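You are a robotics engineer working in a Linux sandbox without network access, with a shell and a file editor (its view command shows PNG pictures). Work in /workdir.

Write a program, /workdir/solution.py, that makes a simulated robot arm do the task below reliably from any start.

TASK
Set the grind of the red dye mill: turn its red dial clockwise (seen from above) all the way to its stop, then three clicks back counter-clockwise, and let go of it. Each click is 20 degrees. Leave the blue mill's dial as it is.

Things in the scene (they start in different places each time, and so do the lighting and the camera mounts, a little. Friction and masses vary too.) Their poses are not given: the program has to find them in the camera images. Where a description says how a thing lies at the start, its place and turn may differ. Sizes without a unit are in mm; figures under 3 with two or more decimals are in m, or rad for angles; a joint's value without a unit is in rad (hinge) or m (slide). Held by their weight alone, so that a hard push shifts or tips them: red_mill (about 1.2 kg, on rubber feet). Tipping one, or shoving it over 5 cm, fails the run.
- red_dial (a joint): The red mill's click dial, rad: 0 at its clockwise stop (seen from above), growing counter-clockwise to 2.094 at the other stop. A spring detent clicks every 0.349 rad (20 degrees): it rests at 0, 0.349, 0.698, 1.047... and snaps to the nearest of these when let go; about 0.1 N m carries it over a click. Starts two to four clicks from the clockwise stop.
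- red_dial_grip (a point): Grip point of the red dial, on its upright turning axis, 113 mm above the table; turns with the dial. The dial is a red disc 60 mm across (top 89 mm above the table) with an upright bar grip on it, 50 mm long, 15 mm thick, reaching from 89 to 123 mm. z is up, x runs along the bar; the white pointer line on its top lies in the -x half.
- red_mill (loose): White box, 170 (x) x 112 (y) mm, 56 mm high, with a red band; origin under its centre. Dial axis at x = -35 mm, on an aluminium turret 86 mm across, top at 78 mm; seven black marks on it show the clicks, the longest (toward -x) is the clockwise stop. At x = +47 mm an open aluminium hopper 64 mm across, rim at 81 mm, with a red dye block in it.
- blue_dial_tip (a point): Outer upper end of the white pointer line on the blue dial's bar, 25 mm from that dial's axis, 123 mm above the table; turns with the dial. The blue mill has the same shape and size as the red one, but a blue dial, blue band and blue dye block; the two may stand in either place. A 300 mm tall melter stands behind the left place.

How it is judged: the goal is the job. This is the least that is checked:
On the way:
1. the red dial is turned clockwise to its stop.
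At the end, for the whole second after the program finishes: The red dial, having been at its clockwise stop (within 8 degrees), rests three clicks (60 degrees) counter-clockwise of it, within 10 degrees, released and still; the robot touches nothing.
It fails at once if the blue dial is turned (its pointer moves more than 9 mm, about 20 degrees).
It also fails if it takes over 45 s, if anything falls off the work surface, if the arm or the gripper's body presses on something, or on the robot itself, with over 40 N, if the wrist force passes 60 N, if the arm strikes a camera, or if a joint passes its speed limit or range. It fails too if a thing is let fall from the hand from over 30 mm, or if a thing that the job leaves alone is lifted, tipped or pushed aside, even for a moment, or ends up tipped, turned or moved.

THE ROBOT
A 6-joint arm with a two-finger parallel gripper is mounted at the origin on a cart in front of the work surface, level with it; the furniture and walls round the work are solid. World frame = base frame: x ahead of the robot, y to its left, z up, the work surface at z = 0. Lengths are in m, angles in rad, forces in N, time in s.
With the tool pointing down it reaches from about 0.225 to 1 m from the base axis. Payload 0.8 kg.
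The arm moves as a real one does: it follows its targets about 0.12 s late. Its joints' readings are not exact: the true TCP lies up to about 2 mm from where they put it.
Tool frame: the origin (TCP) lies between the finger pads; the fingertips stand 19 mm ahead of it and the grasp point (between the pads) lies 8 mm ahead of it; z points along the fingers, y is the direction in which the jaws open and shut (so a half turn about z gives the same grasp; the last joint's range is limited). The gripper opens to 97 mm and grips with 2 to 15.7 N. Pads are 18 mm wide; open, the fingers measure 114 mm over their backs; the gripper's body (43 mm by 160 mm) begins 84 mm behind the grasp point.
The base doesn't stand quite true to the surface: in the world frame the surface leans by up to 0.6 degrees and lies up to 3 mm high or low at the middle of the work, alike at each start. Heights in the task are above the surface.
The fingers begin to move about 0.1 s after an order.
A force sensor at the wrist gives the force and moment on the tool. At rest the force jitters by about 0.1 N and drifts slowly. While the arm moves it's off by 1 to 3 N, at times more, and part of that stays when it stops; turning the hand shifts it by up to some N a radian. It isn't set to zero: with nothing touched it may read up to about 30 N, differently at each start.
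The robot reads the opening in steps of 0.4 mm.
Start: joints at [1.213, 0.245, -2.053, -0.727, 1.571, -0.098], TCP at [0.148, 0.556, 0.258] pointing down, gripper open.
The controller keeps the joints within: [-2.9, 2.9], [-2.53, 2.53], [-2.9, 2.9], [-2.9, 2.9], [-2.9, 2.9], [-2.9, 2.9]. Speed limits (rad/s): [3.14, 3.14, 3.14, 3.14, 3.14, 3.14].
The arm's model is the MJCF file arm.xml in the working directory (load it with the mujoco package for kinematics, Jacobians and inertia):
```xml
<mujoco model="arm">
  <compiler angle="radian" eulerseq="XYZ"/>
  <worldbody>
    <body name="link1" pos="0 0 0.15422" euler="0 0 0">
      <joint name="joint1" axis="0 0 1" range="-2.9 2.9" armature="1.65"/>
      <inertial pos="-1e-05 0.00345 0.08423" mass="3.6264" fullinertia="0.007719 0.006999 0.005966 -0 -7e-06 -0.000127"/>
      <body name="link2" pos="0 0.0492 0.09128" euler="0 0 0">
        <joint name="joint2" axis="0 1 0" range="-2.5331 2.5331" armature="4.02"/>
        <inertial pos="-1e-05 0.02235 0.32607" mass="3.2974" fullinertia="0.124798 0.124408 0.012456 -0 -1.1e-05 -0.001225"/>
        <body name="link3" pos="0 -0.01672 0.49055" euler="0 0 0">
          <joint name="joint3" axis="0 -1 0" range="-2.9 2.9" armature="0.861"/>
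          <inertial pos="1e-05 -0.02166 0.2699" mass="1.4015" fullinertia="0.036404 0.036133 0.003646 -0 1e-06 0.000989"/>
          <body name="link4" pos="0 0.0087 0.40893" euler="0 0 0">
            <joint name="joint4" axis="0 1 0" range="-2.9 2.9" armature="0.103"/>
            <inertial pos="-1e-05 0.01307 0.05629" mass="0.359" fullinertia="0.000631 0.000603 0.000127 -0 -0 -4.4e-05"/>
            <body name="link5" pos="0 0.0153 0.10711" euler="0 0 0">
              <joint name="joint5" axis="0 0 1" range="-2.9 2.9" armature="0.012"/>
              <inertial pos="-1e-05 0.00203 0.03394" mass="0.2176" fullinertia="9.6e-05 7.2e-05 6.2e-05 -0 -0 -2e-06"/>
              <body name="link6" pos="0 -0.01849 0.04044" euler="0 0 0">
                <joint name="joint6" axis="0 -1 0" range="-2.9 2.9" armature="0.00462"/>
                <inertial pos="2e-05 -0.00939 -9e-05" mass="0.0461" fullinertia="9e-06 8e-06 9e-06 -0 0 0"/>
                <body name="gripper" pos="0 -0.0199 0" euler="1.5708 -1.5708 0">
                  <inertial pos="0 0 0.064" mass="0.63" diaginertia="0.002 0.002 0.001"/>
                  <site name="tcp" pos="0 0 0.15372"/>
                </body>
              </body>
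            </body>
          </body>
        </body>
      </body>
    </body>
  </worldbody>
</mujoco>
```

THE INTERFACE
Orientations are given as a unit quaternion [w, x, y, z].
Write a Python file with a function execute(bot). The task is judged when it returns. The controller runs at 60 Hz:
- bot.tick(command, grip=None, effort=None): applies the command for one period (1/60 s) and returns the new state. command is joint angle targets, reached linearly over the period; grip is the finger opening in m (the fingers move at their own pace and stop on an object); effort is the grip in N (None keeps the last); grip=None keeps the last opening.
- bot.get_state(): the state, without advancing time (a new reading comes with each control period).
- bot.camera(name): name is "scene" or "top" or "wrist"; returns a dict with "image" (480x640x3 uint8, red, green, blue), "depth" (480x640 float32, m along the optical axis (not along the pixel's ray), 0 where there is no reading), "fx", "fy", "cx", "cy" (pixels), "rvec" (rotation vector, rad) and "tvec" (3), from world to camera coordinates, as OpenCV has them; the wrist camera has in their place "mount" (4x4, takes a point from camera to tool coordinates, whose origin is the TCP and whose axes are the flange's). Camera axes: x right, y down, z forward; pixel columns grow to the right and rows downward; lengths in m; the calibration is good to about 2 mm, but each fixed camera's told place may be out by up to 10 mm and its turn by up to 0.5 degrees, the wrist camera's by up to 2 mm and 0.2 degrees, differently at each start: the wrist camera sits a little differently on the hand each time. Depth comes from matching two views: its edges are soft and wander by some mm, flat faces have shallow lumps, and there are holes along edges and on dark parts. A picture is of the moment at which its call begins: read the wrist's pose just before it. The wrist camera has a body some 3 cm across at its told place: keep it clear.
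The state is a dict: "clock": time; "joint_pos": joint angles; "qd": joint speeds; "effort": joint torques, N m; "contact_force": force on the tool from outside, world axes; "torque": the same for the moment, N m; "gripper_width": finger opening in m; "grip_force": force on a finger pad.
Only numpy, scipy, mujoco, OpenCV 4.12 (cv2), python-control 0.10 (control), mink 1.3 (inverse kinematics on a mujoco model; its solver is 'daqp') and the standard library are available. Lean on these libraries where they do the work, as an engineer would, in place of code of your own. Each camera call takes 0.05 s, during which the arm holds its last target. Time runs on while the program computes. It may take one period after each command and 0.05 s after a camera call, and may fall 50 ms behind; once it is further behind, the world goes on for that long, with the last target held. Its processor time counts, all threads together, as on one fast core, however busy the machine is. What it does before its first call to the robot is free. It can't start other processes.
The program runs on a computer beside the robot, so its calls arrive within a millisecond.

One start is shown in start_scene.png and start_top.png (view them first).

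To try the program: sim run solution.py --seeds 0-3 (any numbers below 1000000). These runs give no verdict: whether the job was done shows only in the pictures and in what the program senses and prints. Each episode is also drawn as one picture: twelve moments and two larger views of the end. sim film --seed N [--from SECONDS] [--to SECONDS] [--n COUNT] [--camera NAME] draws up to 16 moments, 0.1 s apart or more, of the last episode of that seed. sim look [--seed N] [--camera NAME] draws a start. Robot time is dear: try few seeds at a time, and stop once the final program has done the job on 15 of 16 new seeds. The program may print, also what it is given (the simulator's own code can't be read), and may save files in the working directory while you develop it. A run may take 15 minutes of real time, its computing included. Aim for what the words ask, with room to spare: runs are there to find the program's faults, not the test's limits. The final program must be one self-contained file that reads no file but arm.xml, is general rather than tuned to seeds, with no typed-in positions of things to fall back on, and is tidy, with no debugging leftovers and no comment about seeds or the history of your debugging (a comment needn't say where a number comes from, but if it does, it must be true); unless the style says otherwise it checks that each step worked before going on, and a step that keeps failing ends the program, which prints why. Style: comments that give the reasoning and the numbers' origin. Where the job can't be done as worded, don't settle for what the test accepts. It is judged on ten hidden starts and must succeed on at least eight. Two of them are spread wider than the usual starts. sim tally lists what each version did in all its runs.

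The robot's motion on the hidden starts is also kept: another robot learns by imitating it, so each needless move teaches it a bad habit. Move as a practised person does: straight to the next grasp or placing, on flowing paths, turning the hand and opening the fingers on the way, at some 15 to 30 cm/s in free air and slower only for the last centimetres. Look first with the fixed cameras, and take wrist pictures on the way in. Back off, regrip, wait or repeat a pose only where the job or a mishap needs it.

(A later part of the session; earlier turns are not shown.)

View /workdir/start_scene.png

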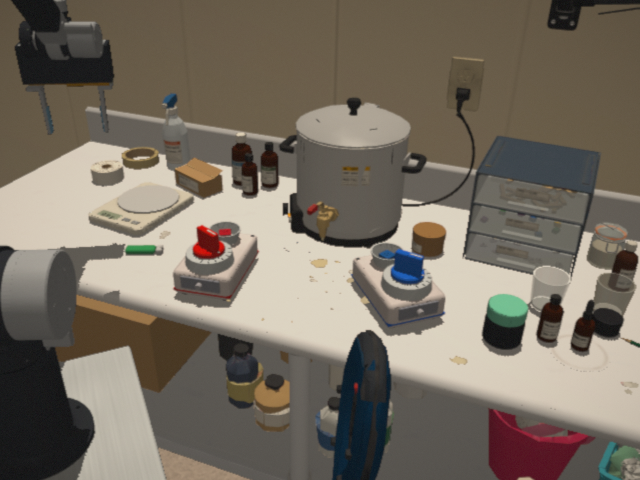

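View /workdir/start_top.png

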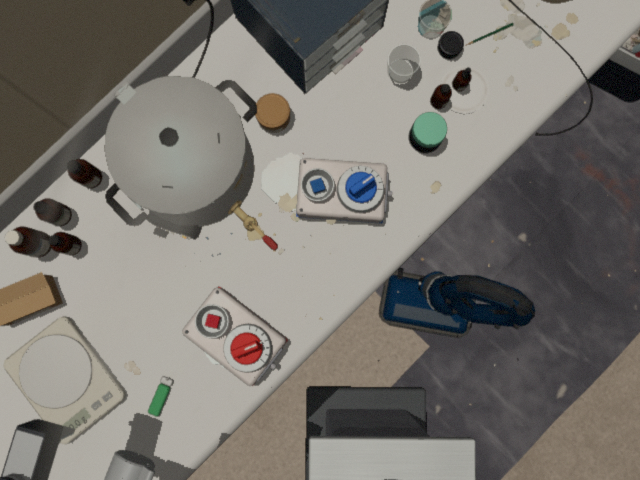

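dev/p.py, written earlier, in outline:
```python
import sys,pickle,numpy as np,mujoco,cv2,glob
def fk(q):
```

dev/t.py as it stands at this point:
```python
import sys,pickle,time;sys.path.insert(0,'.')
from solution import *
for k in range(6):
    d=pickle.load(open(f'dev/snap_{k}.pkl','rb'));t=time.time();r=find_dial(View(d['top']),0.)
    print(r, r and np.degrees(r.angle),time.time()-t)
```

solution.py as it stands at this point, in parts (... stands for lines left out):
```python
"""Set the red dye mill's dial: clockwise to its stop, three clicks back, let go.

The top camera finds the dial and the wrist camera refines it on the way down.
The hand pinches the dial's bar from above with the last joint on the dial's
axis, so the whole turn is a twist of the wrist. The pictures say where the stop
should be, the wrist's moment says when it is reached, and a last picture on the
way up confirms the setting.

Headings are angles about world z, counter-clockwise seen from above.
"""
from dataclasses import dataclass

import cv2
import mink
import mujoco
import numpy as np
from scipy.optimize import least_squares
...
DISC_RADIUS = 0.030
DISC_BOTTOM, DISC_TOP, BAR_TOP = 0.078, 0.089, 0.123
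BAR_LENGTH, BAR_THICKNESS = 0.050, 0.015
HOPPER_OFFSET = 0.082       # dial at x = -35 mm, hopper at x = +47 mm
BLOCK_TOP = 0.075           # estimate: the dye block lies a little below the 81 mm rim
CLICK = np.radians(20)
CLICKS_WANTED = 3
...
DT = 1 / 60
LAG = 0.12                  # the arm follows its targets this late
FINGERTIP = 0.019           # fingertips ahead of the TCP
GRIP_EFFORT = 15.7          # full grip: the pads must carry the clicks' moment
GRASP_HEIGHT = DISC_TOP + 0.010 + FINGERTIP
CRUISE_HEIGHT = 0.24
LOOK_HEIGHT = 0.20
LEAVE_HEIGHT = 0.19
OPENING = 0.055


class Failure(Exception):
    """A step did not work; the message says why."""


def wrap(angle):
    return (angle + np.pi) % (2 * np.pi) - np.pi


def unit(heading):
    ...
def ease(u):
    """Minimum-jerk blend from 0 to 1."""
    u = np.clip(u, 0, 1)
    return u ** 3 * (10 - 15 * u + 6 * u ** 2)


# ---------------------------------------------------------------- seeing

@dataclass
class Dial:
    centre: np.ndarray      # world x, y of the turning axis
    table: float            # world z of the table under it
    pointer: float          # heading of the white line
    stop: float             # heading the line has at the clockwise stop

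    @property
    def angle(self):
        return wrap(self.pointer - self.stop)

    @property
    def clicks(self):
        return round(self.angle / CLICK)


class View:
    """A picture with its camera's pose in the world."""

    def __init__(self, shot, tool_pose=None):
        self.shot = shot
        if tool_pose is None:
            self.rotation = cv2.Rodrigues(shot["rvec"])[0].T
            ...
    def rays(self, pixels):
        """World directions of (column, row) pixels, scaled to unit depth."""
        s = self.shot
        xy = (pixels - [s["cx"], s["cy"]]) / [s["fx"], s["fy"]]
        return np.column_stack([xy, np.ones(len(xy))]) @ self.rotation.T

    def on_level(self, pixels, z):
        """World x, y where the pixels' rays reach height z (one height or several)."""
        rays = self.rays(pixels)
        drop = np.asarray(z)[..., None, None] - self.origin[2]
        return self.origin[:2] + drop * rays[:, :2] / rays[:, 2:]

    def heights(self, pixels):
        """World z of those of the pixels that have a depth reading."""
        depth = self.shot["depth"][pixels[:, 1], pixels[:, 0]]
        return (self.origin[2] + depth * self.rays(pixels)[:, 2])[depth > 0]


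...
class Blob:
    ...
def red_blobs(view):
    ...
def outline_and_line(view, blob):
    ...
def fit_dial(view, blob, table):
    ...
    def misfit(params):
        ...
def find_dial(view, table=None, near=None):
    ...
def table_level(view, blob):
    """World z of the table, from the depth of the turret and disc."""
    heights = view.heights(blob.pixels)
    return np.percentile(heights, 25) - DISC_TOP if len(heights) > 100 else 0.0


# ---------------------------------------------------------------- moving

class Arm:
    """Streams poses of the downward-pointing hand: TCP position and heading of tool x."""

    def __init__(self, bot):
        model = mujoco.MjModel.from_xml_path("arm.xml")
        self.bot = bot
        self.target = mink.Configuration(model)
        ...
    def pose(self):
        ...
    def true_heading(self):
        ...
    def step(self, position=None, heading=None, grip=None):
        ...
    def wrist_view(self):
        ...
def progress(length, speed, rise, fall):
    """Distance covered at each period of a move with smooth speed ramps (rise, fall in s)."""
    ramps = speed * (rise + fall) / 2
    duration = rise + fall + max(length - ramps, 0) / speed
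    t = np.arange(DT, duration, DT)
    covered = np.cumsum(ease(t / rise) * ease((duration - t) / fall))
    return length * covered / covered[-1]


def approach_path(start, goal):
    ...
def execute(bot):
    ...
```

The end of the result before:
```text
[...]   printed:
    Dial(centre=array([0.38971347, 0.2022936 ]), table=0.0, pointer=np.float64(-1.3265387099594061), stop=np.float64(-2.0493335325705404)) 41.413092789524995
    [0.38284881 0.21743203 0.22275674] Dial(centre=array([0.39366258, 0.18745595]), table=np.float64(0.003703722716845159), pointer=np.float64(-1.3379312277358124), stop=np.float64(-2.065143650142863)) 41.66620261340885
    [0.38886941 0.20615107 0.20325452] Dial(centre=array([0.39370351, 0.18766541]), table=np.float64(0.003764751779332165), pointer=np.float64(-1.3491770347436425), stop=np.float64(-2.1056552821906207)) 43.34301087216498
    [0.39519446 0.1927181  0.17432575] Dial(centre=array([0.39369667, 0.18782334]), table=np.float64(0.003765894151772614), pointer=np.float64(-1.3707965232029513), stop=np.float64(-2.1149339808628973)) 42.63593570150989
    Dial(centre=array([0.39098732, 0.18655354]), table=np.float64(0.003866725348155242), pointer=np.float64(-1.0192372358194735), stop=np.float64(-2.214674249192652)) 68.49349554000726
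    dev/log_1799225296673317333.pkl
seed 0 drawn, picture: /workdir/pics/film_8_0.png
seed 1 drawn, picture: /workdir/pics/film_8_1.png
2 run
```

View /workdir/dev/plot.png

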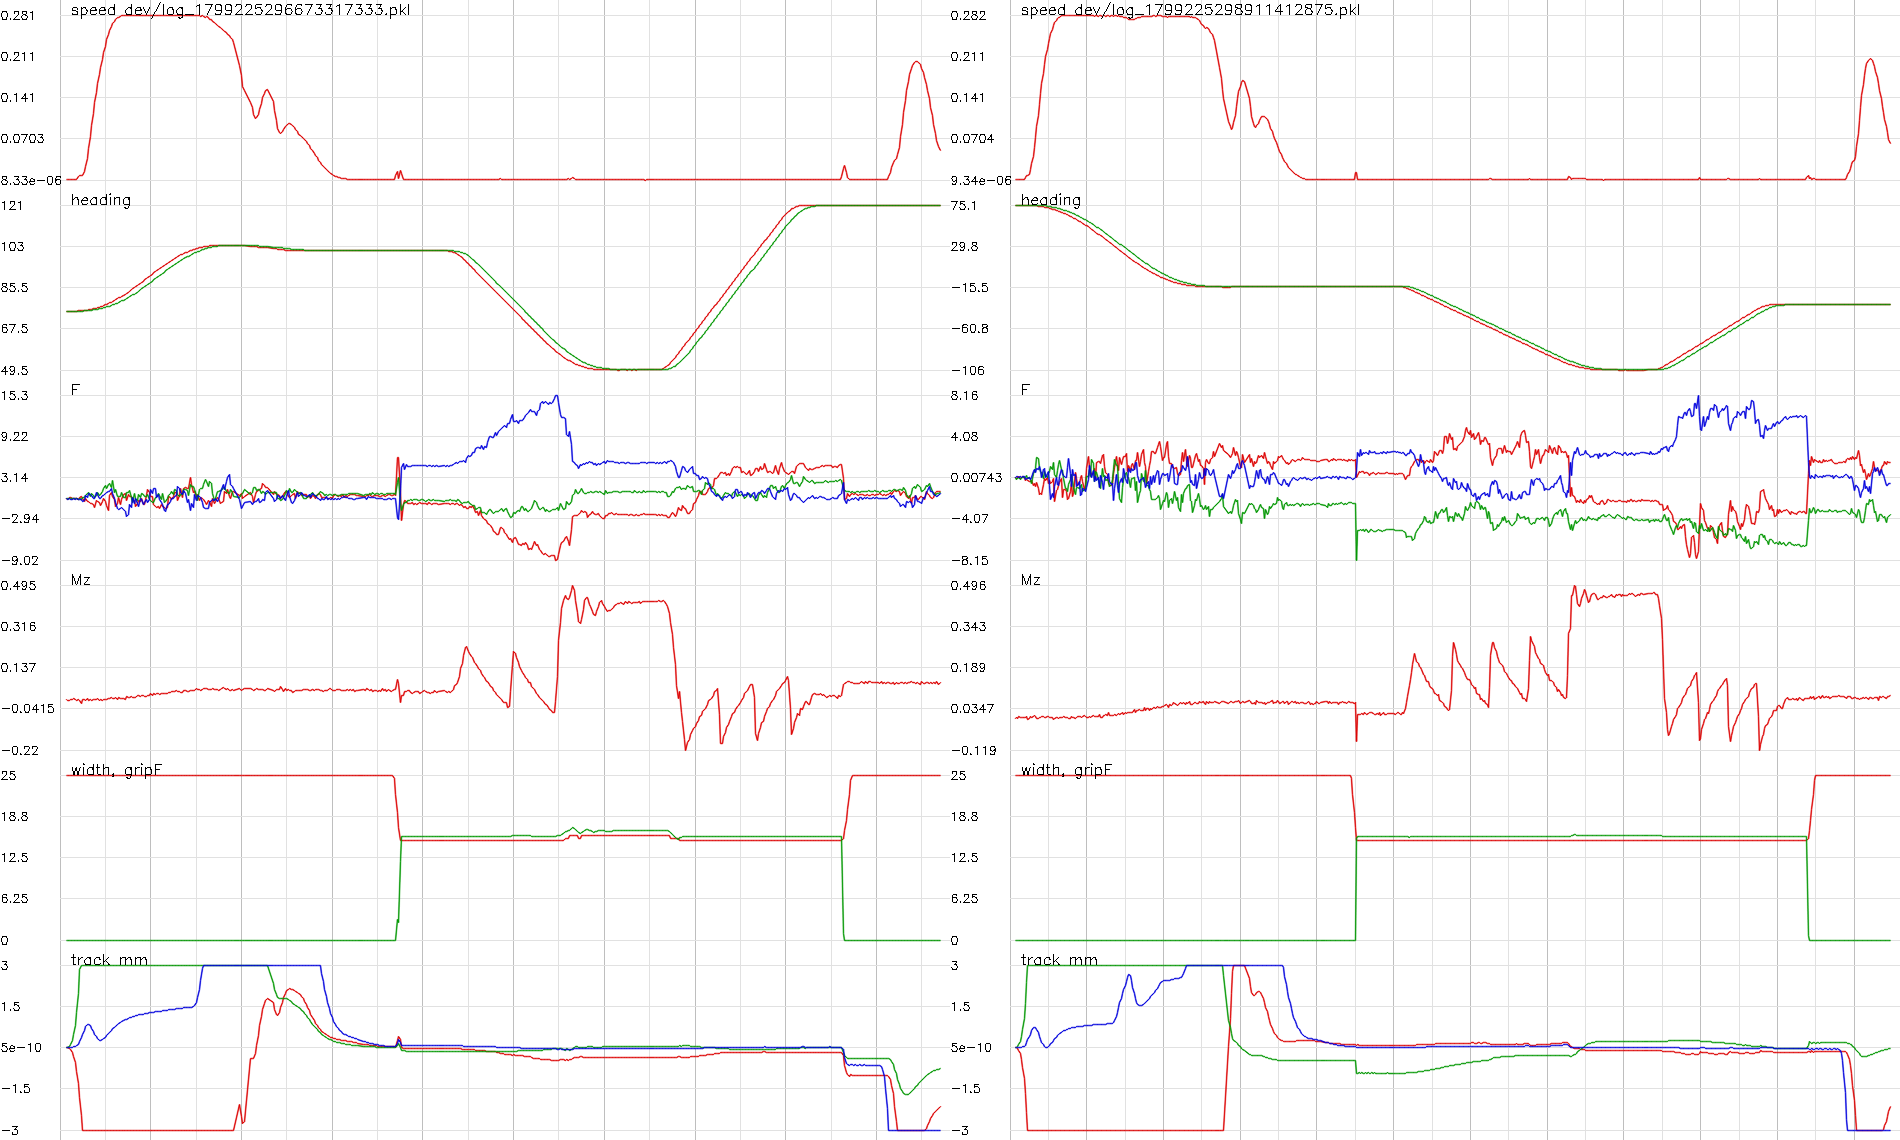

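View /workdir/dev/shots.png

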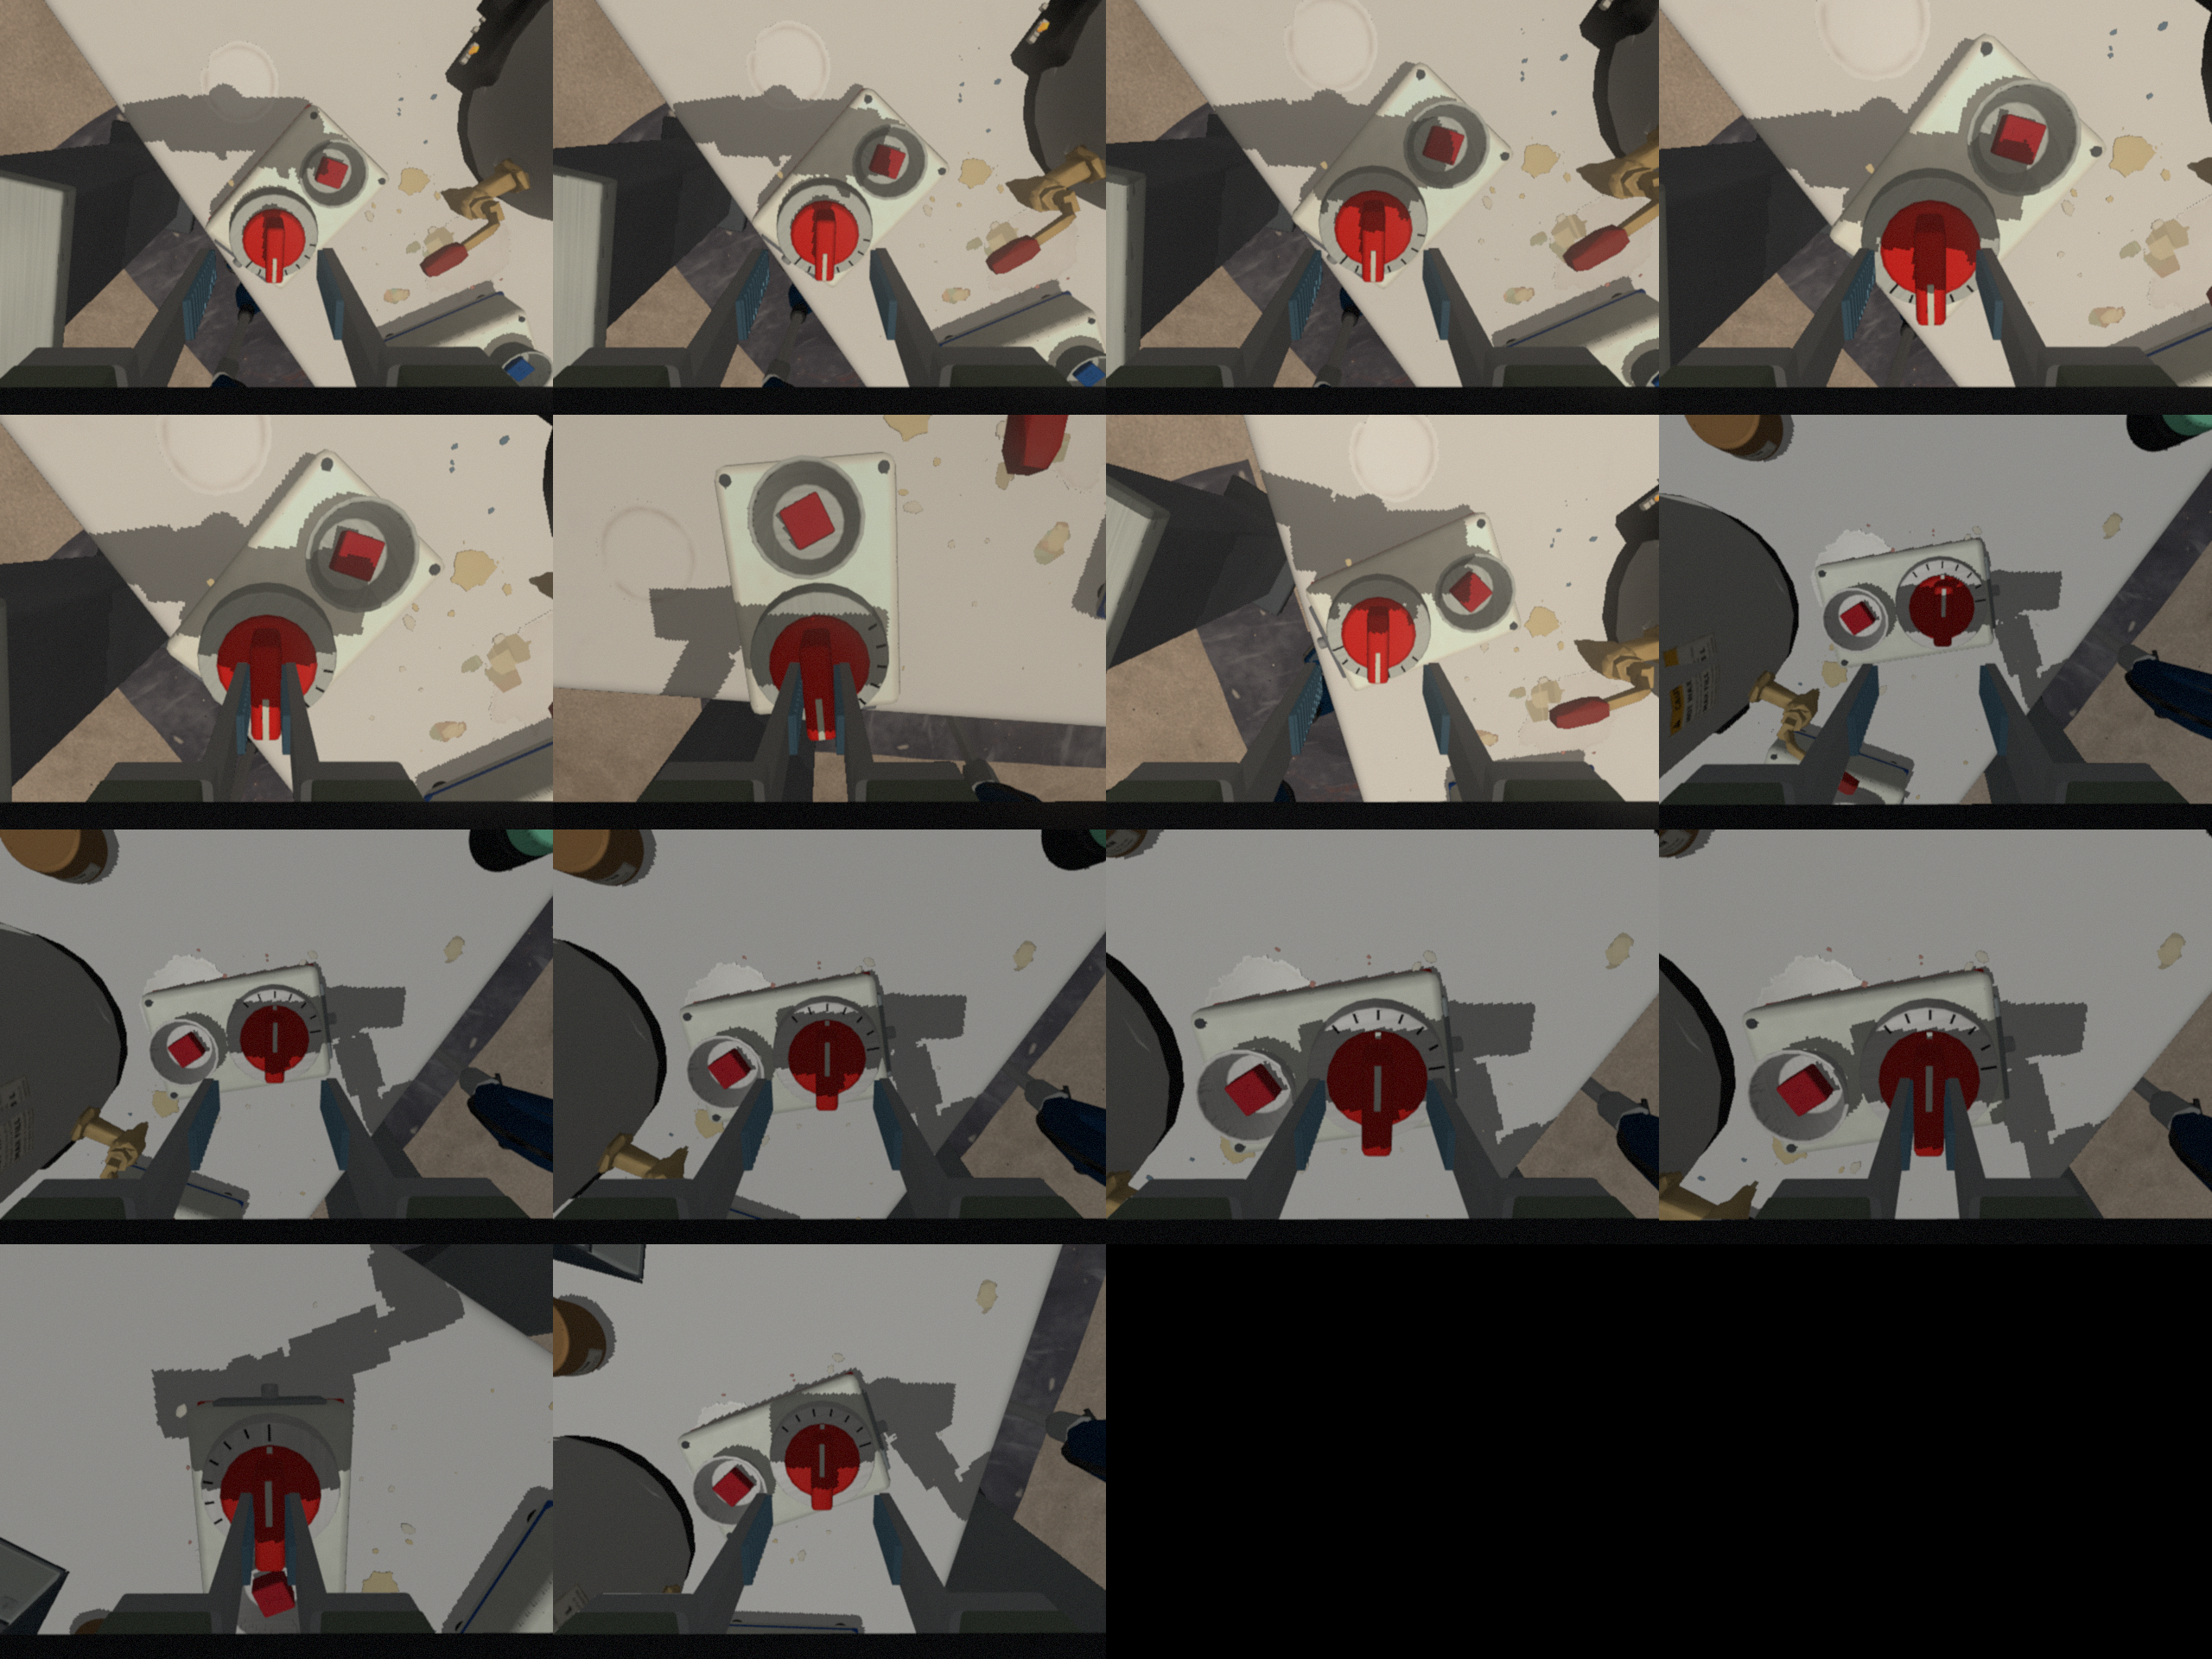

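```bash
cd /workdir; cat > dev/a.py <<'E'
import sys;sys.path[:0]=['.','dev']
from p import *
from solution import *
import time
for f in sorted(glob.glob('dev/log_*')):
    log,shots=pickle.load(open(f,'rb'));st=[l[2] for l in log];g=lambda k:np.array([s[k] for s in st]);t=g('clock')
    T=np.array([fk(q) for q in g('joint_pos')]);h=np.degrees(np.unwrap(np.arctan2(T[:,1,0],T[:,0,0])));M=g('torque')[:,2];w=g('gripper_width')
    i=np.argmax(w<.02);M=M-M[i-10:i].mean();j=np.argmax(M>.36)
    print('grasp h',h[i],np.radians(h[i]));print([(round(h[i]-h[k],1),round(M[k],2)) for k in range(j-14,j+3)])
    k0=np.argmax(np.array([l[1]==0 for l in log]));print([(round(t[k]-t[k0],2),round(w[k]*1e3,1)) for k in range(k0,i+5,2)])
    for n,s,r in shots:
        v=View(r,fk(s['joint_pos']) if n=='wrist' else None)
        for b in red_blobs(v):
            px=r['image'][b.pixels[:,1],b.pixels[:,0]].astype(float)
            print(n,b.centre.round(3),round(b.area*1e6),np.percentile(v.heights(b.pixels),[10,25,50,90]).round(4),np.percentile(px[:,1:].max(1)/px[:,0],[50,80]).round(2),np.percentile(px[:,0],5))
for k in range(6):
    d=pickle.load(open(f'dev/snap_{k}.pkl','rb'));v=View(d['top']);r=find_dial(View(d['scene']),0.);print('scene',r and np.degrees(r.angle))
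    for b in red_blobs(v):
        px=d['top']['image'][b.pixels[:,1],b.pixels[:,0]].astype(float);print(k,round(b.area*1e6),np.percentile(px[:,1:].max(1)/px[:,0],[50,80]).round(2))
E
python3 dev/a.py | sed 's/np.float64//g'
```

```text
grasp h 101.4673313318051 1.770939014952002
[((34.1), (-0.05)), ((34.8), (-0.05)), ((35.4), (-0.06)), ((36.1), (-0.06)), ((36.7), (-0.08)), ((37.4), (-0.08)), ((38.0), (-0.09)), ((38.7), (-0.1)), ((39.3), (-0.1)), ((39.9), (-0.05)), ((40.5), (0.06)), ((41.0), (0.22)), ((41.6), (0.29)), ((42.1), (0.35)), ((42.7), (0.39)), ((43.2), (0.41)), ((43.7), (0.4))]
[((0.0), (54.9)), ((0.03), (54.9)), ((0.07), (54.9)), ((0.1), (54.5)), ((0.13), (51.7)), ((0.17), (47.8)), ((0.2), (43.4)), ((0.23), (39.1)), ((0.27), (34.0)), ((0.3), (29.2)), ((0.33), (24.5)), ((0.37), (19.4)), ((0.4), (15.0)), ((0.43), (15.0))]
top [0.649 0.6  ] 717 [0.074  0.0809 0.0887 0.0983] [0.37 0.43] 37.0
top [0.573 0.658] 783 [0.079  0.0827 0.0872 0.0946] [0.37 0.43] 36.0
top [0.516 0.703] 1061 [0.0793 0.0902 0.0977 0.1077] [0.36 0.43] 37.0
top [0.512 0.245] 300 [0.1072 0.1117 0.1199 0.1309] [0.39 0.41] 108.0
top [0.513 0.633] 610 [0.0599 0.0733 0.0808 0.0897] [0.36 0.44] 36.0
top [0.427 0.274] 430 [0.0594 0.0616 0.0641 0.0688] [0.29 0.33] 136.45
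top [0.39  0.203] 2514 [0.0811 0.0853 0.09   0.1098] [0.27 0.28] 120.30000000000001
wrist [0.43  0.261] 444 [0.0768 0.0779 0.0785 0.0795] [0.38 0.39] 125.30000000000001
wrist [0.394 0.187] 3107 [0.0908 0.0927 0.0939 0.1271] [0.25 0.3 ] 87.0
wrist [0.435 0.262] 222 [0.0757 0.0776 0.0783 0.0793] [0.38 0.39] 117.75
wrist [0.394 0.187] 3114 [0.0913 0.0928 0.0938 0.1271] [0.25 0.29] 87.0
wrist [0.437 0.263] 137 [0.075  0.0772 0.0782 0.0793] [0.37 0.4 ] 106.0
wrist [0.394 0.187] 3126 [0.0917 0.0928 0.0938 0.1271] [0.24 0.3 ] 83.0
wrist [0.428 0.261] 457 [0.0775 0.0782 0.0788 0.0797] [0.35 0.45] 87.0
wrist [0.394 0.186] 3396 [0.092  0.0929 0.0938 0.1273] [0.21 0.27] 81.0
wrist [0.427 0.259] 455 [0.0773 0.0782 0.0788 0.0797] [0.36 0.45] 84.0
wrist [0.391 0.188] 3395 [0.0918 0.093  0.0955 0.1275] [0.23 0.28] 76.0
wrist [0.439 0.255] 463 [0.0767 0.078  0.0787 0.0797] [0.35 0.36] 122.0
wrist [0.391 0.19 ] 3426 [0.0917 0.0929 0.0953 0.1275] [0.24 0.32] 70.0
wrist [0.438 0.254] 370 [0.0768 0.0779 0.0785 0.0795] [0.37 0.39] 126.9
wrist [0.391 0.186] 3032 [0.0918 0.0929 0.0938 0.1271] [0.26 0.31] 93.0
grasp h -14.13117547536829 -0.2466355392222515
[((74.0), (0.07)), ((74.7), (0.06)), ((75.4), (0.06)), ((76.0), (0.04)), ((76.7), (0.05)), ((77.3), (0.04)), ((78.0), (0.03)), ((78.6), (0.03)), ((79.3), (0.02)), ((79.9), (0.01)), ((80.5), (0.02)), ((81.1), (0.1)), ((81.6), (0.26)), ((82.1), (0.27)), ((82.6), (0.4)), ((83.2), (0.4)), ((83.7), (0.44))]
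[((0.0), (54.9)), ((0.03), (54.9)), ((0.07), (54.9)), ((0.1), (54.5)), ((0.13), (51.7)), ((0.17), (47.8)), ((0.2), (43.4)), ((0.23), (39.1)), ((0.27), (34.0)), ((0.3), (29.2)), ((0.33), (24.5)), ((0.37), (19.4)), ((0.4), (15.0)), ((0.43), (15.0))]
top [ 0.837 -0.127] 275 [0.0341 0.041  0.0454 0.0536] [0.4  0.44] 37.55
top [ 0.807 -0.088] 427 [0.0465 0.0544 0.061  0.0686] [0.36 0.44] 36.45
top [0.653 0.597] 354 [0.063  0.069  0.0739 0.0819] [0.38 0.44] 36.15
top [0.618 0.117] 2558 [0.0768 0.0806 0.0875 0.1052] [0.27 0.29] 90.0
top [0.624 0.198] 444 [0.0594 0.0615 0.0636 0.0684] [0.3  0.33] 129.5
top [0.576 0.656] 290 [0.0793 0.0835 0.0874 0.0977] [0.38 0.44] 36.0
top [0.526 0.232] 269 [0.1012 0.1108 0.1163 0.1277] [0.4  0.41] 112.8
top [0.515 0.703] 185 [0.0893 0.0958 0.1013 0.1134] [0.38 0.42] 37.0
top [0.516 0.63 ] 156 [0.0657 0.0714 0.0779 0.0838] [0.39 0.45] 36.0
wrist [0.612 0.118] 2810 [0.0887 0.0898 0.0908 0.1243] [0.17 0.24] 57.0
wrist [0.623 0.194] 528 [0.0708 0.0744 0.0759 0.0771] [0.24 0.27] 47.0
wrist [0.612 0.118] 2917 [0.0889 0.0899 0.0909 0.1244] [0.16 0.24] 56.0
wrist [0.624 0.193] 556 [0.0701 0.0749 0.0761 0.0773] [0.24 0.27] 45.0
wrist [0.612 0.118] 3053 [0.089  0.0901 0.0911 0.1246] [0.16 0.23] 55.0
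wrist [0.625 0.192] 583 [0.0688 0.0739 0.076  0.0772] [0.23 0.27] 44.0
wrist [0.611 0.119] 3345 [0.0894 0.0904 0.0914 0.125 ] [0.15 0.23] 56.0
wrist [0.626 0.19 ] 610 [0.0694 0.0745 0.0765 0.0775] [0.24 0.27] 45.0
wrist [0.613 0.118] 3350 [0.089  0.0904 0.0927 0.1252] [0.16 0.25] 54.0
wrist [0.626 0.19 ] 611 [0.0693 0.0744 0.0765 0.0775] [0.24 0.27] 44.0
wrist [0.617 0.13 ] 4716 [0.0763 0.0887 0.0911 0.1251] [0.18 0.25] 50.0
wrist [0.612 0.12 ] 3006 [0.0888 0.09   0.091  0.1245] [0.18 0.23] 59.0
wrist [0.636 0.19 ] 575 [0.0682 0.0734 0.0759 0.0771] [0.24 0.27] 47.95
scene None
0 223 [0.38 0.41]
0 368 [0.38 0.43]
0 488 [0.3  0.32]
0 2620 [0.24 0.27]
0 153 [0.36 0.44]
0 111 [0.37 0.43]
0 302 [0.4  0.43]
0 139 [0.36 0.42]
scene None
1 281 [0.42 0.44]
1 329 [0.37 0.44]
1 845 [0.38 0.45]
1 772 [0.37 0.44]
1 1117 [0.38 0.44]
1 285 [0.39 0.41]
1 644 [0.39 0.44]
1 439 [0.31 0.33]
1 2462 [0.34 0.35]
scene None
2 708 [0.36 0.43]
2 730 [0.36 0.43]
2 892 [0.36 0.43]
2 300 [0.39 0.4 ]
2 614 [0.36 0.42]
2 430 [0.29 0.33]
2 2510 [0.26 0.28]
scene None
3 224 [0.38 0.45]
3 297 [0.38 0.43]
3 347 [0.38 0.45]
3 2531 [0.27 0.29]
3 444 [0.3  0.32]
3 212 [0.38 0.43]
3 109 [0.39 0.44]
3 269 [0.4  0.41]
3 220 [0.39 0.45]
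3 158 [0.39 0.46]
scene None
4 233 [0.35 0.44]
4 450 [0.37 0.44]
4 919 [0.36 0.43]
4 844 [0.37 0.42]
4 1224 [0.37 0.43]
4 267 [0.4  0.42]
4 674 [0.35 0.43]
4 2484 [0.34 0.37]
4 451 [0.3  0.33]
scene None
5 2538 [0.31 0.33]
5 447 [0.31 0.34]
5 947 [0.36 0.42]
5 879 [0.38 0.45]
5 1190 [0.38 0.44]
5 273 [0.4  0.42]
5 717 [0.37 0.44]
```

```bash
cd /workdir; cat > solution.py <<'E'
"""Set the red dye mill's dial: clockwise to its stop, three clicks back, let go.

The top camera finds the dial and the wrist camera refines it on the way down.
The hand pinches the dial's bar from above with the last joint on the dial's
axis, so the whole turn is a twist of the wrist. The pictures say where the stop
should be, the moment at the wrist says when it is reached, and a last picture
from above confirms the setting.

Headings are angles about world z, counter-clockwise seen from above.
"""
from dataclasses import dataclass

import cv2
import mink
import mujoco
import numpy as np
from scipy.optimize import least_squares

# The mill, from the task's description (m, rad; heights above the table).
DISC_RADIUS = 0.030
DISC_BOTTOM, DISC_TOP, BAR_TOP = 0.078, 0.089, 0.123
BAR_LENGTH, BAR_THICKNESS = 0.050, 0.015
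HOPPER_OFFSET = 0.082           # dial at x = -35 mm, hopper at x = +47 mm
CLICK = np.radians(20)
SETTING = 3 * CLICK

# The mill, as measured with the wrist's camera and force sensor.
BLOCK_TOP = 0.075               # top of the dye block in the hopper
STOP_MOMENT = 0.27              # N m: clicks peak near 0.2, the mill twists on its feet near 0.43
JAM_MOMENT = 0.40               # N m: twice what a click takes
CLICK_FADE = 0.6                # N m/rad: how a click's moment falls off after its peak
WIND_UP = np.radians(1.5)       # the hand leads the dial by this at STOP_MOMENT

# The robot, from its description.
DT = 1 / 60
LAG = 0.12                      # s: the arm follows its targets this late
FINGERTIP = 0.019               # fingertips ahead of the TCP
GRIP_EFFORT = 15.7              # full grip, as the narrow pads must carry the stop's moment
WRIST_RANGE = 2.9 - 0.2         # last joint's range, less a margin

# TCP heights.
GRASP_HEIGHT = DISC_TOP + 0.010 + FINGERTIP     # fingertips 10 mm clear of the disc
LOOK_HEIGHT = 0.21              # the fingers do not hide the dial, and there is room to correct
CRUISE_HEIGHT = 0.24            # the gripper's body, 76 mm higher, is above the 300 mm melter

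OPENING = 0.060                 # 22 mm either side of the bar: the top camera's worst error
TRAVEL_SPEED = 0.28             # m/s
TURN_SPEED = 1.0                # rad/s
CREEP_SPEED = 0.12              # rad/s: the arm's lag then adds under 1 degree at the stop
BUMP_FORCE = 12.0               # N: well above the sensor's 1 to 3 N error in motion
ATTEMPTS = 3


class Failure(Exception):
    """A step did not work; the message says why."""


def wrap(angle):
    return (angle + np.pi) % (2 * np.pi) - np.pi


def wrap_half(angle):
    """Wrap for things that look the same after a half turn: the bar and the grasp."""
    return wrap(2 * angle) / 2


def unit(heading):
    return np.array([np.cos(heading), np.sin(heading)])


def ease(u):
    """Minimum-jerk blend from 0 to 1."""
    u = np.clip(u, 0, 1)
    return u ** 3 * (10 - 15 * u + 6 * u ** 2)


# ---------------------------------------------------------------- seeing

@dataclass
class Dial:
    centre: np.ndarray          # world x, y of the turning axis
    table: float                # world z of the table under it
    pointer: float              # heading of the white line


@dataclass
class Blob:
    pixels: np.ndarray          # (column, row) pairs
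    heights: np.ndarray         # world z of those with a depth reading
    centre: np.ndarray          # world x, y on the level of the disc
    area: float                 # of its convex hull on that level


class View:
    """A picture with its camera's pose in the world."""

    def __init__(self, shot, tool_pose=None):
        self.shot = shot
        if tool_pose is None:
            self.rotation = cv2.Rodrigues(shot["rvec"])[0].T
            self.origin = -self.rotation @ shot["tvec"]
        else:
            pose = tool_pose @ shot["mount"]
            self.rotation, self.origin = pose[:3, :3], pose[:3, 3]

    def rays(self, pixels):
        """World directions of (column, row) pixels, scaled to unit depth."""
        s = self.shot
        xy = (pixels - [s["cx"], s["cy"]]) / [s["fx"], s["fy"]]
        return np.column_stack([xy, np.ones(len(xy))]) @ self.rotation.T

    def on_level(self, pixels, z):
        """World x, y where the pixels' rays reach height z (one height or several).

        The mill's known heights place an edge far better than the soft depth does.
        """
        rays = self.rays(pixels)
        drop = np.asarray(z)[..., None, None] - self.origin[2]
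        return self.origin[:2] + drop * rays[:, :2] / rays[:, 2:]

    def heights(self, pixels):
        """World z of those of the pixels that have a depth reading."""
        depth = self.shot["depth"][pixels[:, 1], pixels[:, 0]]
        return (self.origin[2] + depth * self.rays(pixels)[:, 2])[depth > 0]

    def pixel_size(self, z):
        return (self.origin[2] - z) / self.shot["fx"]


def red_blobs(view):
    """Red patches of 1 cm2 or more at about the mill's height, largest first."""
    red, green, blue = cv2.split(view.shot["image"])
    # A ratio holds in light and in shadow: the dial measures up to about 0.37, white
    # near 1. The floor on red keeps out the noise in black parts.
    mask = (cv2.max(green, blue) < red * np.float32(0.55)) & (red > 25)
    _, labels, stats, _ = cv2.connectedComponentsWithStats(mask.astype(np.uint8))
    areas = stats[1:, cv2.CC_STAT_AREA] * view.pixel_size(DISC_TOP) ** 2
    blobs = []
    for label in 1 + np.flatnonzero(areas > 1e-4):
        x, y, w, h, _ = stats[label]
        pixels = np.argwhere(labels[y:y + h, x:x + w] == label)[:, ::-1] + [x, y]
        heights = view.heights(pixels)
        if len(heights) and 0.03 < np.median(heights) < 0.15:
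            hull = view.on_level(cv2.convexHull(pixels.astype(np.int32))[:, 0], DISC_TOP)
            blobs.append(Blob(pixels, heights, view.on_level(pixels, DISC_TOP).mean(axis=0),
                              cv2.contourArea(hull.astype(np.float32))))
    return sorted(blobs, key=lambda blob: -blob.area)


def outline_and_line(view, blob):
    """Pixels of a red patch's outline and of the white line in it; None without a line."""
    # Closing with a disc 8 mm or more across fills in the line, which is thinner.
    size = 2 * int(0.004 / view.pixel_size(BAR_TOP)) + 3
    corner = blob.pixels.min(axis=0) - size
    local = blob.pixels - corner
    mask = np.zeros(local.max(axis=0)[::-1] + size + 1, np.uint8)
    mask[local[:, 1], local[:, 0]] = 1
    whole = cv2.morphologyEx(mask, cv2.MORPH_CLOSE,
                             cv2.getStructuringElement(cv2.MORPH_ELLIPSE, (size, size)))
    count, labels, stats, _ = cv2.connectedComponentsWithStats(whole - mask)
    if count < 2:
        return None
    line = np.argwhere(labels == 1 + stats[1:, cv2.CC_STAT_AREA].argmax())[:, ::-1]
    contours, _ = cv2.findContours(whole, cv2.RETR_EXTERNAL, cv2.CHAIN_APPROX_NONE)
    return max(contours, key=len)[:, 0] + corner, line + corner


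def fit_dial(view, blob, table):
    """The Dial whose disc, bar and line match a red patch, or None if it is no dial."""
    if not 0.6 < blob.area / (np.pi * DISC_RADIUS ** 2) < 1.8:
        return None
    parts = outline_and_line(view, blob)
    if parts is None:
        return None
    # A ray through the outline grazes the disc or the bar at some height.
    by_disc = view.on_level(parts[0], table + np.linspace(DISC_BOTTOM, DISC_TOP, 3))
    by_bar = view.on_level(parts[0], table + np.linspace(DISC_TOP, BAR_TOP, 8))
    line = view.on_level(parts[1], table + BAR_TOP)

    def misfit(params):
        # bleed: how far the colour threshold puts the outline outside the true edge.
        centre, heading, bleed = params[:2], params[2], params[3]
        axes = np.column_stack([unit(heading), unit(heading + np.pi / 2)])
        disc = np.linalg.norm(by_disc - centre, axis=2).min(axis=0) - DISC_RADIUS
        bar = np.abs((by_bar - centre) @ axes) - [BAR_LENGTH / 2, BAR_THICKNESS / 2]
        edge = np.minimum(disc, np.maximum(bar[..., 0], bar[..., 1]).min(axis=0)) - bleed
        return np.concatenate([edge, (line - centre) @ axes[:, 1]])

    dx, dy = line.mean(axis=0) - blob.centre
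    fit = least_squares(misfit, [*blob.centre, np.arctan2(dy, dx), 0], loss="soft_l1",
                        f_scale=0.002, x_scale=[1, 1, 1 / DISC_RADIUS, 1],
                        ftol=1e-4, gtol=None, max_nfev=15)
    centre, heading, bleed = fit.x[:2], fit.x[2], fit.x[3]
    # The line lies in one half of the bar, so its middle is some 13 mm from the axis.
    along = (line.mean(axis=0) - centre) @ unit(heading)
    if np.median(np.abs(fit.fun)) > 0.0015 or abs(bleed) > 0.004 or not 0.005 < along < 0.022:
        return None
    return Dial(centre, table, wrap(heading))


def stop_heading(view, dial, dial_blob, blobs):
    """The pointer's heading at the stop: straight away from the dye block. None if unseen."""
    # The block lies lower than the dial, unlike the melter's red tap handle.
    offsets = [dial.centre - view.on_level(blob.pixels, BLOCK_TOP).mean(axis=0) for blob in blobs
               if np.median(blob.heights) < np.median(dial_blob.heights)]
    for offset in offsets:
        if abs(np.linalg.norm(offset) - HOPPER_OFFSET) < 0.012:
            return np.arctan2(offset[1], offset[0])
    return None


def survey(bot):
    """The red dial and the heading of its stop, from the top camera."""
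    for _ in range(ATTEMPTS):
        view = View(bot.camera("top"))
        blobs = red_blobs(view)
        for blob in blobs:
            dial = fit_dial(view, blob, table=0.0)
            stop = stop_heading(view, dial, blob, blobs) if dial else None
            if stop is not None:
                return dial, stop
    raise Failure("the top camera shows no red dial with a red dye block beside it")


def look(arm, expected):
    """The dial near the expected one, from the wrist camera, or None."""
    view = arm.wrist_view()
    for blob in red_blobs(view):
        if np.linalg.norm(blob.centre - expected.centre) < 0.05:
            # Over half of the patch is the disc's top; its rim is a small part of the rest.
            dial = fit_dial(view, blob, np.percentile(blob.heights, 30) - DISC_TOP)
            if dial:
                return dial
    return None


# ---------------------------------------------------------------- moving

class Arm:
    """Streams poses of the downward-pointing hand: TCP position and heading of tool x."""

    def __init__(self, bot):
        model = mujoco.MjModel.from_xml_path("arm.xml")
        self.target = mink.Configuration(model)
        self.measured = mink.Configuration(model)
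        self.task = mink.FrameTask("tcp", "site", position_cost=1.0, orientation_cost=0.3)
        self.limits = [mink.ConfigurationLimit(model)]
        self.bot = bot
        self.state = bot.get_state()
        self.target.update(self.state["joint_pos"])
        pose = self.pose()
        self.position, self.heading = pose[:3, 3], np.arctan2(pose[1, 0], pose[0, 0])

    def pose(self):
        """The measured tool pose, 4x4."""
        self.measured.update(self.state["joint_pos"])
        return self.measured.get_transform_frame_to_world("tcp", "site").as_matrix()

    def measured_heading(self):
        pose = self.pose()
        return self.heading + wrap(np.arctan2(pose[1, 0], pose[0, 0]) - self.heading)

    def load(self):
        """Force (x, y, z) and moment about z on the tool, not zeroed."""
        return np.r_[self.state["contact_force"], self.state["torque"][2]]

    def step(self, position=None, heading=None, grip=None):
        """Advance one period; what is not given stays as it was."""
        if position is not None:
            self.position = position
        if heading is not None:
            self.heading = heading
        down = mink.SO3.from_z_radians(self.heading) @ mink.SO3.from_x_radians(np.pi)
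        self.task.set_target(mink.SE3.from_rotation_and_translation(down, self.position))
        for _ in range(2):
            velocity = mink.solve_ik(self.target, [self.task], DT, "daqp", 1e-8, limits=self.limits)
            self.target.integrate_inplace(velocity, DT)
        self.state = self.bot.tick(self.target.q, grip=grip, effort=GRIP_EFFORT)

    def wrist_view(self):
        self.state = self.bot.get_state()
        pose = self.pose()
        return View(self.bot.camera("wrist"), pose)


class Hold:
    """The hand on the bar. It yields to force, so that it does not shove the mill.

    The hand's axis misses the dial's by a few mm, which would bind during the turn.
    """
    DEADBAND = 2.0              # N: about the sensor's error in motion
    GAIN = 0.0006               # m/s per N: stable with the arm's lag up to some 10 N/mm
    PLAY = 0.005                # m: the joints' and the wrist camera's errors together

    def __init__(self, arm, zero):
        self.arm, self.zero = arm, zero
        self.anchor = arm.position

    def turn(self, heading):
        """Advance one period; returns the counter-clockwise moment on the hand."""
        force = (self.arm.load() - self.zero)[:3]
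        excess = force - np.clip(force, -self.DEADBAND, self.DEADBAND)
        offset = self.arm.position - self.anchor + self.GAIN * excess * DT
        self.arm.step(self.anchor + np.clip(offset, -self.PLAY, self.PLAY), heading)
        return (self.arm.load() - self.zero)[3]


def periods(seconds):
    return round(seconds / DT)


def progress(length, speed, rise, fall):
    """Distance covered at each period of a move with smooth speed ramps (rise, fall in s)."""
    duration = max(length / speed + (rise + fall) / 2, rise + fall)
    t = np.arange(DT, duration, DT)
    covered = np.cumsum(ease(t / rise) * ease((duration - t) / fall))
    return length * covered / covered[-1]


def approach_path(start, goal):
    """TCP positions, one per period: straight over, round a corner, straight down."""
    corner = np.array([*goal[:2], min(CRUISE_HEIGHT, start[2])])
    enter = corner + (start - corner) * 0.10 / max(np.linalg.norm(start - corner), 0.10)
    leave = (corner + goal) / 2
    u = np.linspace(0, 1, 30)[:, None]
    bend = (1 - u) ** 2 * enter + 2 * u * (1 - u) * corner + u ** 2 * leave
    points = np.vstack([start, bend, goal])
    along = np.r_[0, np.cumsum(np.linalg.norm(np.diff(points, axis=0), axis=1))]
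    # The long fall makes the descent gentle and leaves time for the wrist's correction.
    covered = progress(along[-1], TRAVEL_SPEED, rise=0.5, fall=1.5)
    return np.column_stack([np.interp(covered, along, axis) for axis in points.T])


def grasp_heading(arm, dial, angle):
    """The nearest heading along the bar from which the last joint can make the whole turn."""
    # With the hand down, the last joint stands at the arm's bearing less the heading.
    bearing = np.arctan2(dial.centre[1], dial.centre[0])
    sweep = np.array([0, -angle, SETTING - angle])
    nearest = arm.heading + wrap_half(dial.pointer - arm.heading)
    for heading in sorted(nearest + np.pi * np.arange(-1, 2), key=lambda h: abs(h - arm.heading)):
        if np.all(np.abs(bearing - heading - sweep) < WRIST_RANGE):
            return heading
    raise Failure("the turn does not fit in the wrist's range")


# ---------------------------------------------------------------- the job

def reach(arm, dial, angle):
    """Bring the fingers either side of the bar in one move; returns the refined Dial."""
    first, last = arm.heading, grasp_heading(arm, dial, angle)
    path = approach_path(arm.position, np.array([*dial.centre, dial.table + GRASP_HEIGHT]))
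    # The hand has finished turning by the time the wrist camera looks.
    turning = max(np.argmax(path[:, 2] < LOOK_HEIGHT), periods(0.6))
    seen, seen_at, correction = None, 0, np.zeros(4)
    usual_force = arm.load()[:3]
    for i, point in enumerate(path):
        shift = correction * ease((i - seen_at) * DT / 0.45)
        # The fingers take 0.4 s to reach the bar, so they start as the arm settles.
        closing = len(path) - i <= periods(0.25)
        arm.step(point + shift[:3], first + (last - first) * ease(i / turning) + shift[3],
                 grip=0.0 if closing else OPENING)

        # The sensor's zero drifts as the hand turns; a bump is a sudden change.
        surprise = arm.load()[:3] - usual_force
        usual_force = usual_force + surprise * DT / 0.5
        if np.linalg.norm(surprise) > BUMP_FORCE:
            raise Failure("the hand bumped into something on its way to the dial")

        if seen is None and arm.pose()[2, 3] < LOOK_HEIGHT:
            seen, seen_at = look(arm, dial) or look(arm, dial), i
            if seen is None:
                raise Failure("the wrist camera does not show the dial")
            correction = np.r_[seen.centre - dial.centre, seen.table - dial.table,
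                               wrap_half(seen.pointer - last)]
    return seen


def pinch(arm):
    """Wait for the closing fingers to hold the bar; returns the Hold."""
    free = [arm.load()]
    for _ in range(periods(1.0)):
        arm.step(grip=0.0)
        width = arm.state["gripper_width"]
        if width > BAR_THICKNESS + 0.010:
            free.append(arm.load())
        if arm.state["grip_force"] > 0.8 * GRIP_EFFORT and abs(width - BAR_THICKNESS) < 0.003:
            # The last readings before contact are the sensor's zero for the turn.
            return Hold(arm, np.mean(free[-6:], axis=0))
    raise Failure(f"the fingers closed to {width * 1000:.1f} mm and do not hold the bar")


def turn_to_stop(hold, angle):
    """Turn clockwise until the stop, `angle` away, is felt; returns the hand's heading at it."""
    arm = hold.arm
    expected = arm.heading - angle
    deceleration = 2.5          # rad/s2: down to a creep within the last click
    t = 0.0
    while True:
        t += DT
        braking_room = max(arm.heading - expected - np.radians(1), 0)
        speed = min(TURN_SPEED * ease(t / 0.3),
                    np.sqrt(CREEP_SPEED ** 2 + 2 * deceleration * braking_room))
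        moment = hold.turn(arm.heading - speed * DT)
        beyond = expected - arm.measured_heading()
        # A click's moment fades past its peak while the stop's lasts, so the threshold
        # may fade too: that finds the stop even if the mill slips before STOP_MOMENT.
        threshold = STOP_MOMENT - CLICK_FADE * max(beyond - 2 * WIND_UP, 0)
        if beyond > -CLICK / 2 and moment > threshold:
            return arm.measured_heading() + WIND_UP
        if moment > JAM_MOMENT:
            raise Failure("the dial jammed short of its stop")
        if beyond > CLICK / 2:
            raise Failure("the stop was not felt where the picture put it")


def turn_back(hold, stop):
    """Turn to the setting, counted from the hand's heading at the stop.

    The hand goes right to the click: midway between two, friction can hold the dial.
    """
    arm = hold.arm
    first = arm.heading
    for turned in progress(stop + SETTING - first, TURN_SPEED, rise=0.3, fall=0.4):
        if hold.turn(first + turned) < -JAM_MOMENT:
            raise Failure("the dial jammed on the way back")
    if abs(arm.state["gripper_width"] - BAR_THICKNESS) > 0.003:
        raise Failure("the bar slipped in the fingers")


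def let_go(arm):
    """Open the fingers and rise straight up to where the wrist camera sees the dial."""
    for _ in range(periods(1.0)):
        arm.step(grip=OPENING)
        if arm.state["gripper_width"] > BAR_THICKNESS + 0.005:
            break
    else:
        raise Failure("the fingers do not open")
    start = arm.position
    for height in progress(max(LOOK_HEIGHT - start[2], 0), 0.2, rise=0.3, fall=0.4):
        arm.step(start + [0, 0, height])
    for _ in range(periods(LAG)):
        arm.step()


def set_dial(arm):
    """Do the job, taking hold again after a mishap; returns the angle seen at the end."""
    dial, stop = survey(arm.bot)
    for _ in range(ATTEMPTS):
        # The dial rests on a click, which takes the picture's error out of its angle.
        angle = CLICK * max(round(wrap(dial.pointer - stop) / CLICK), 0)
        turned = False
        try:
            dial = reach(arm, dial, angle)
            hold = pinch(arm)
            hand_at_stop = turn_to_stop(hold, angle)
            stop += wrap_half(hand_at_stop - stop)
            turn_back(hold, hand_at_stop)
            turned = True
        except Failure as mishap:
            print(f"Mishap: {mishap}.")
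        let_go(arm)
        dial = look(arm, dial) or look(arm, dial)
        if dial is None:
            raise Failure("the wrist camera does not show the dial, so its setting is unconfirmed")
        result = wrap(dial.pointer - stop)
        if turned:
            if abs(result - SETTING) < CLICK / 3:
                return result
            print(f"Mishap: the dial came to rest {np.degrees(result):.0f} degrees from its stop.")
    raise Failure(f"the dial is not set after {ATTEMPTS} attempts")


def execute(bot):
    try:
        result = set_dial(Arm(bot))
        print(f"Done: the red dial rests {np.degrees(result):.1f} degrees from its stop.")
    except Failure as failure:
        print(f"Stopped: {failure}.")
E
cat > dev/t.py <<'E'
import sys,pickle,time;sys.path[:0]=['.','dev']
from p import *
from solution import *
class B:
    def __init__(s,r,q=None):s.r=r;s.q=q
    def camera(s,n):return s.r
    def wrist_view(s):return View(s.r,fk(s.q))
for k in range(6):
    d=pickle.load(open(f'dev/snap_{k}.pkl','rb'));t=time.time();r,s=survey(B(d['top']))
    print(r,np.degrees(r.pointer-s),time.time()-t)
for f in sorted(glob.glob('dev/log_*')):
    log,shots=pickle.load(open(f,'rb'));r,s=survey(B(shots[0][2]));print(r)
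    for n,st,sh in shots[1:]:
        t=time.time();x=look(B(sh,st['joint_pos']),r);print('  ',x,round(time.time()-t,3))
E
python3 dev/t.py| sed 's/np.float64//g'
```

```text
Dial(centre=array([0.71006703, 0.04539776]), table=0.0, pointer=(-0.8065853476630056)) 59.10587617382065 0.029022932052612305
Dial(centre=array([0.36399328, 0.30433597]), table=0.0, pointer=(-1.4424184555601955)) 40.979086734074116 0.012942075729370117
Dial(centre=array([0.38964026, 0.20235263]), table=0.0, pointer=(-1.3235600180354268)) 41.653597288186766 0.012221574783325195
Dial(centre=array([0.61969631, 0.11685539]), table=0.0, pointer=(-0.26206844163757426)) 79.42149378855656 0.012017965316772461
Dial(centre=array([0.32475723, 0.33288748]), table=0.0, pointer=(-0.13522885479128943)) 80.5866919248522 0.012509584426879883
Dial(centre=array([0.64557429, 0.01462257]), table=0.0, pointer=(-0.7762930048943524)) 59.66779133236487 0.009183883666992188
Dial(centre=array([0.3895821 , 0.20228526]), table=0.0, pointer=(-1.320456265362249))
   Dial(centre=array([0.39361577, 0.18758175]), table=(0.003920661640123613), pointer=(-1.3414428867498052)) 0.01
   Dial(centre=array([0.39370148, 0.18768594]), table=(0.003966194662067074), pointer=(-1.3443609942430932)) 0.013
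   Dial(centre=array([0.39366467, 0.18790811]), table=(0.003959354962196918), pointer=(-1.3456640342606478)) 0.014
   Dial(centre=array([0.39360202, 0.18825511]), table=(0.004083621328533987), pointer=(-1.3380923147251846)) 0.015
   Dial(centre=array([0.39048485, 0.18968825]), table=(0.0042249672554460355), pointer=(-1.362474311174996)) 0.015
   Dial(centre=array([0.39255005, 0.19180334]), table=(0.004142519472290912), pointer=(-2.1892615824781045)) 0.016
   Dial(centre=array([0.39111642, 0.18653316]), table=(0.004052978333014573), pointer=(-1.020353874639845)) 0.014
Dial(centre=array([0.61975004, 0.11685449]), table=0.0, pointer=(-0.26284696172176947))
   Dial(centre=array([0.61290646, 0.11803587]), table=(0.0009630086726612336), pointer=(-0.27585612051262487)) 0.011
   Dial(centre=array([0.61300178, 0.11801555]), table=(0.0011120270098708002), pointer=(-0.27289477389966477)) 0.013
   Dial(centre=array([0.61300247, 0.1179359 ]), table=(0.001287567602773737), pointer=(-0.2672760667096039)) 0.011
   Dial(centre=array([0.61308974, 0.11773495]), table=(0.0015921401775550875), pointer=(-0.26654657530680037)) 0.018
   Dial(centre=array([0.61520975, 0.1172065 ]), table=(0.0016525488457681398), pointer=(-0.2597099760002024)) 0.016
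   Dial(centre=array([0.61425595, 0.119804  ]), table=(0.0007381862204323963), pointer=(-1.8374280618109233)) 0.026
   Dial(centre=array([0.61307808, 0.11886068]), table=(0.0012134608356480225), pointer=(-0.5982810288745117)) 0.018
```

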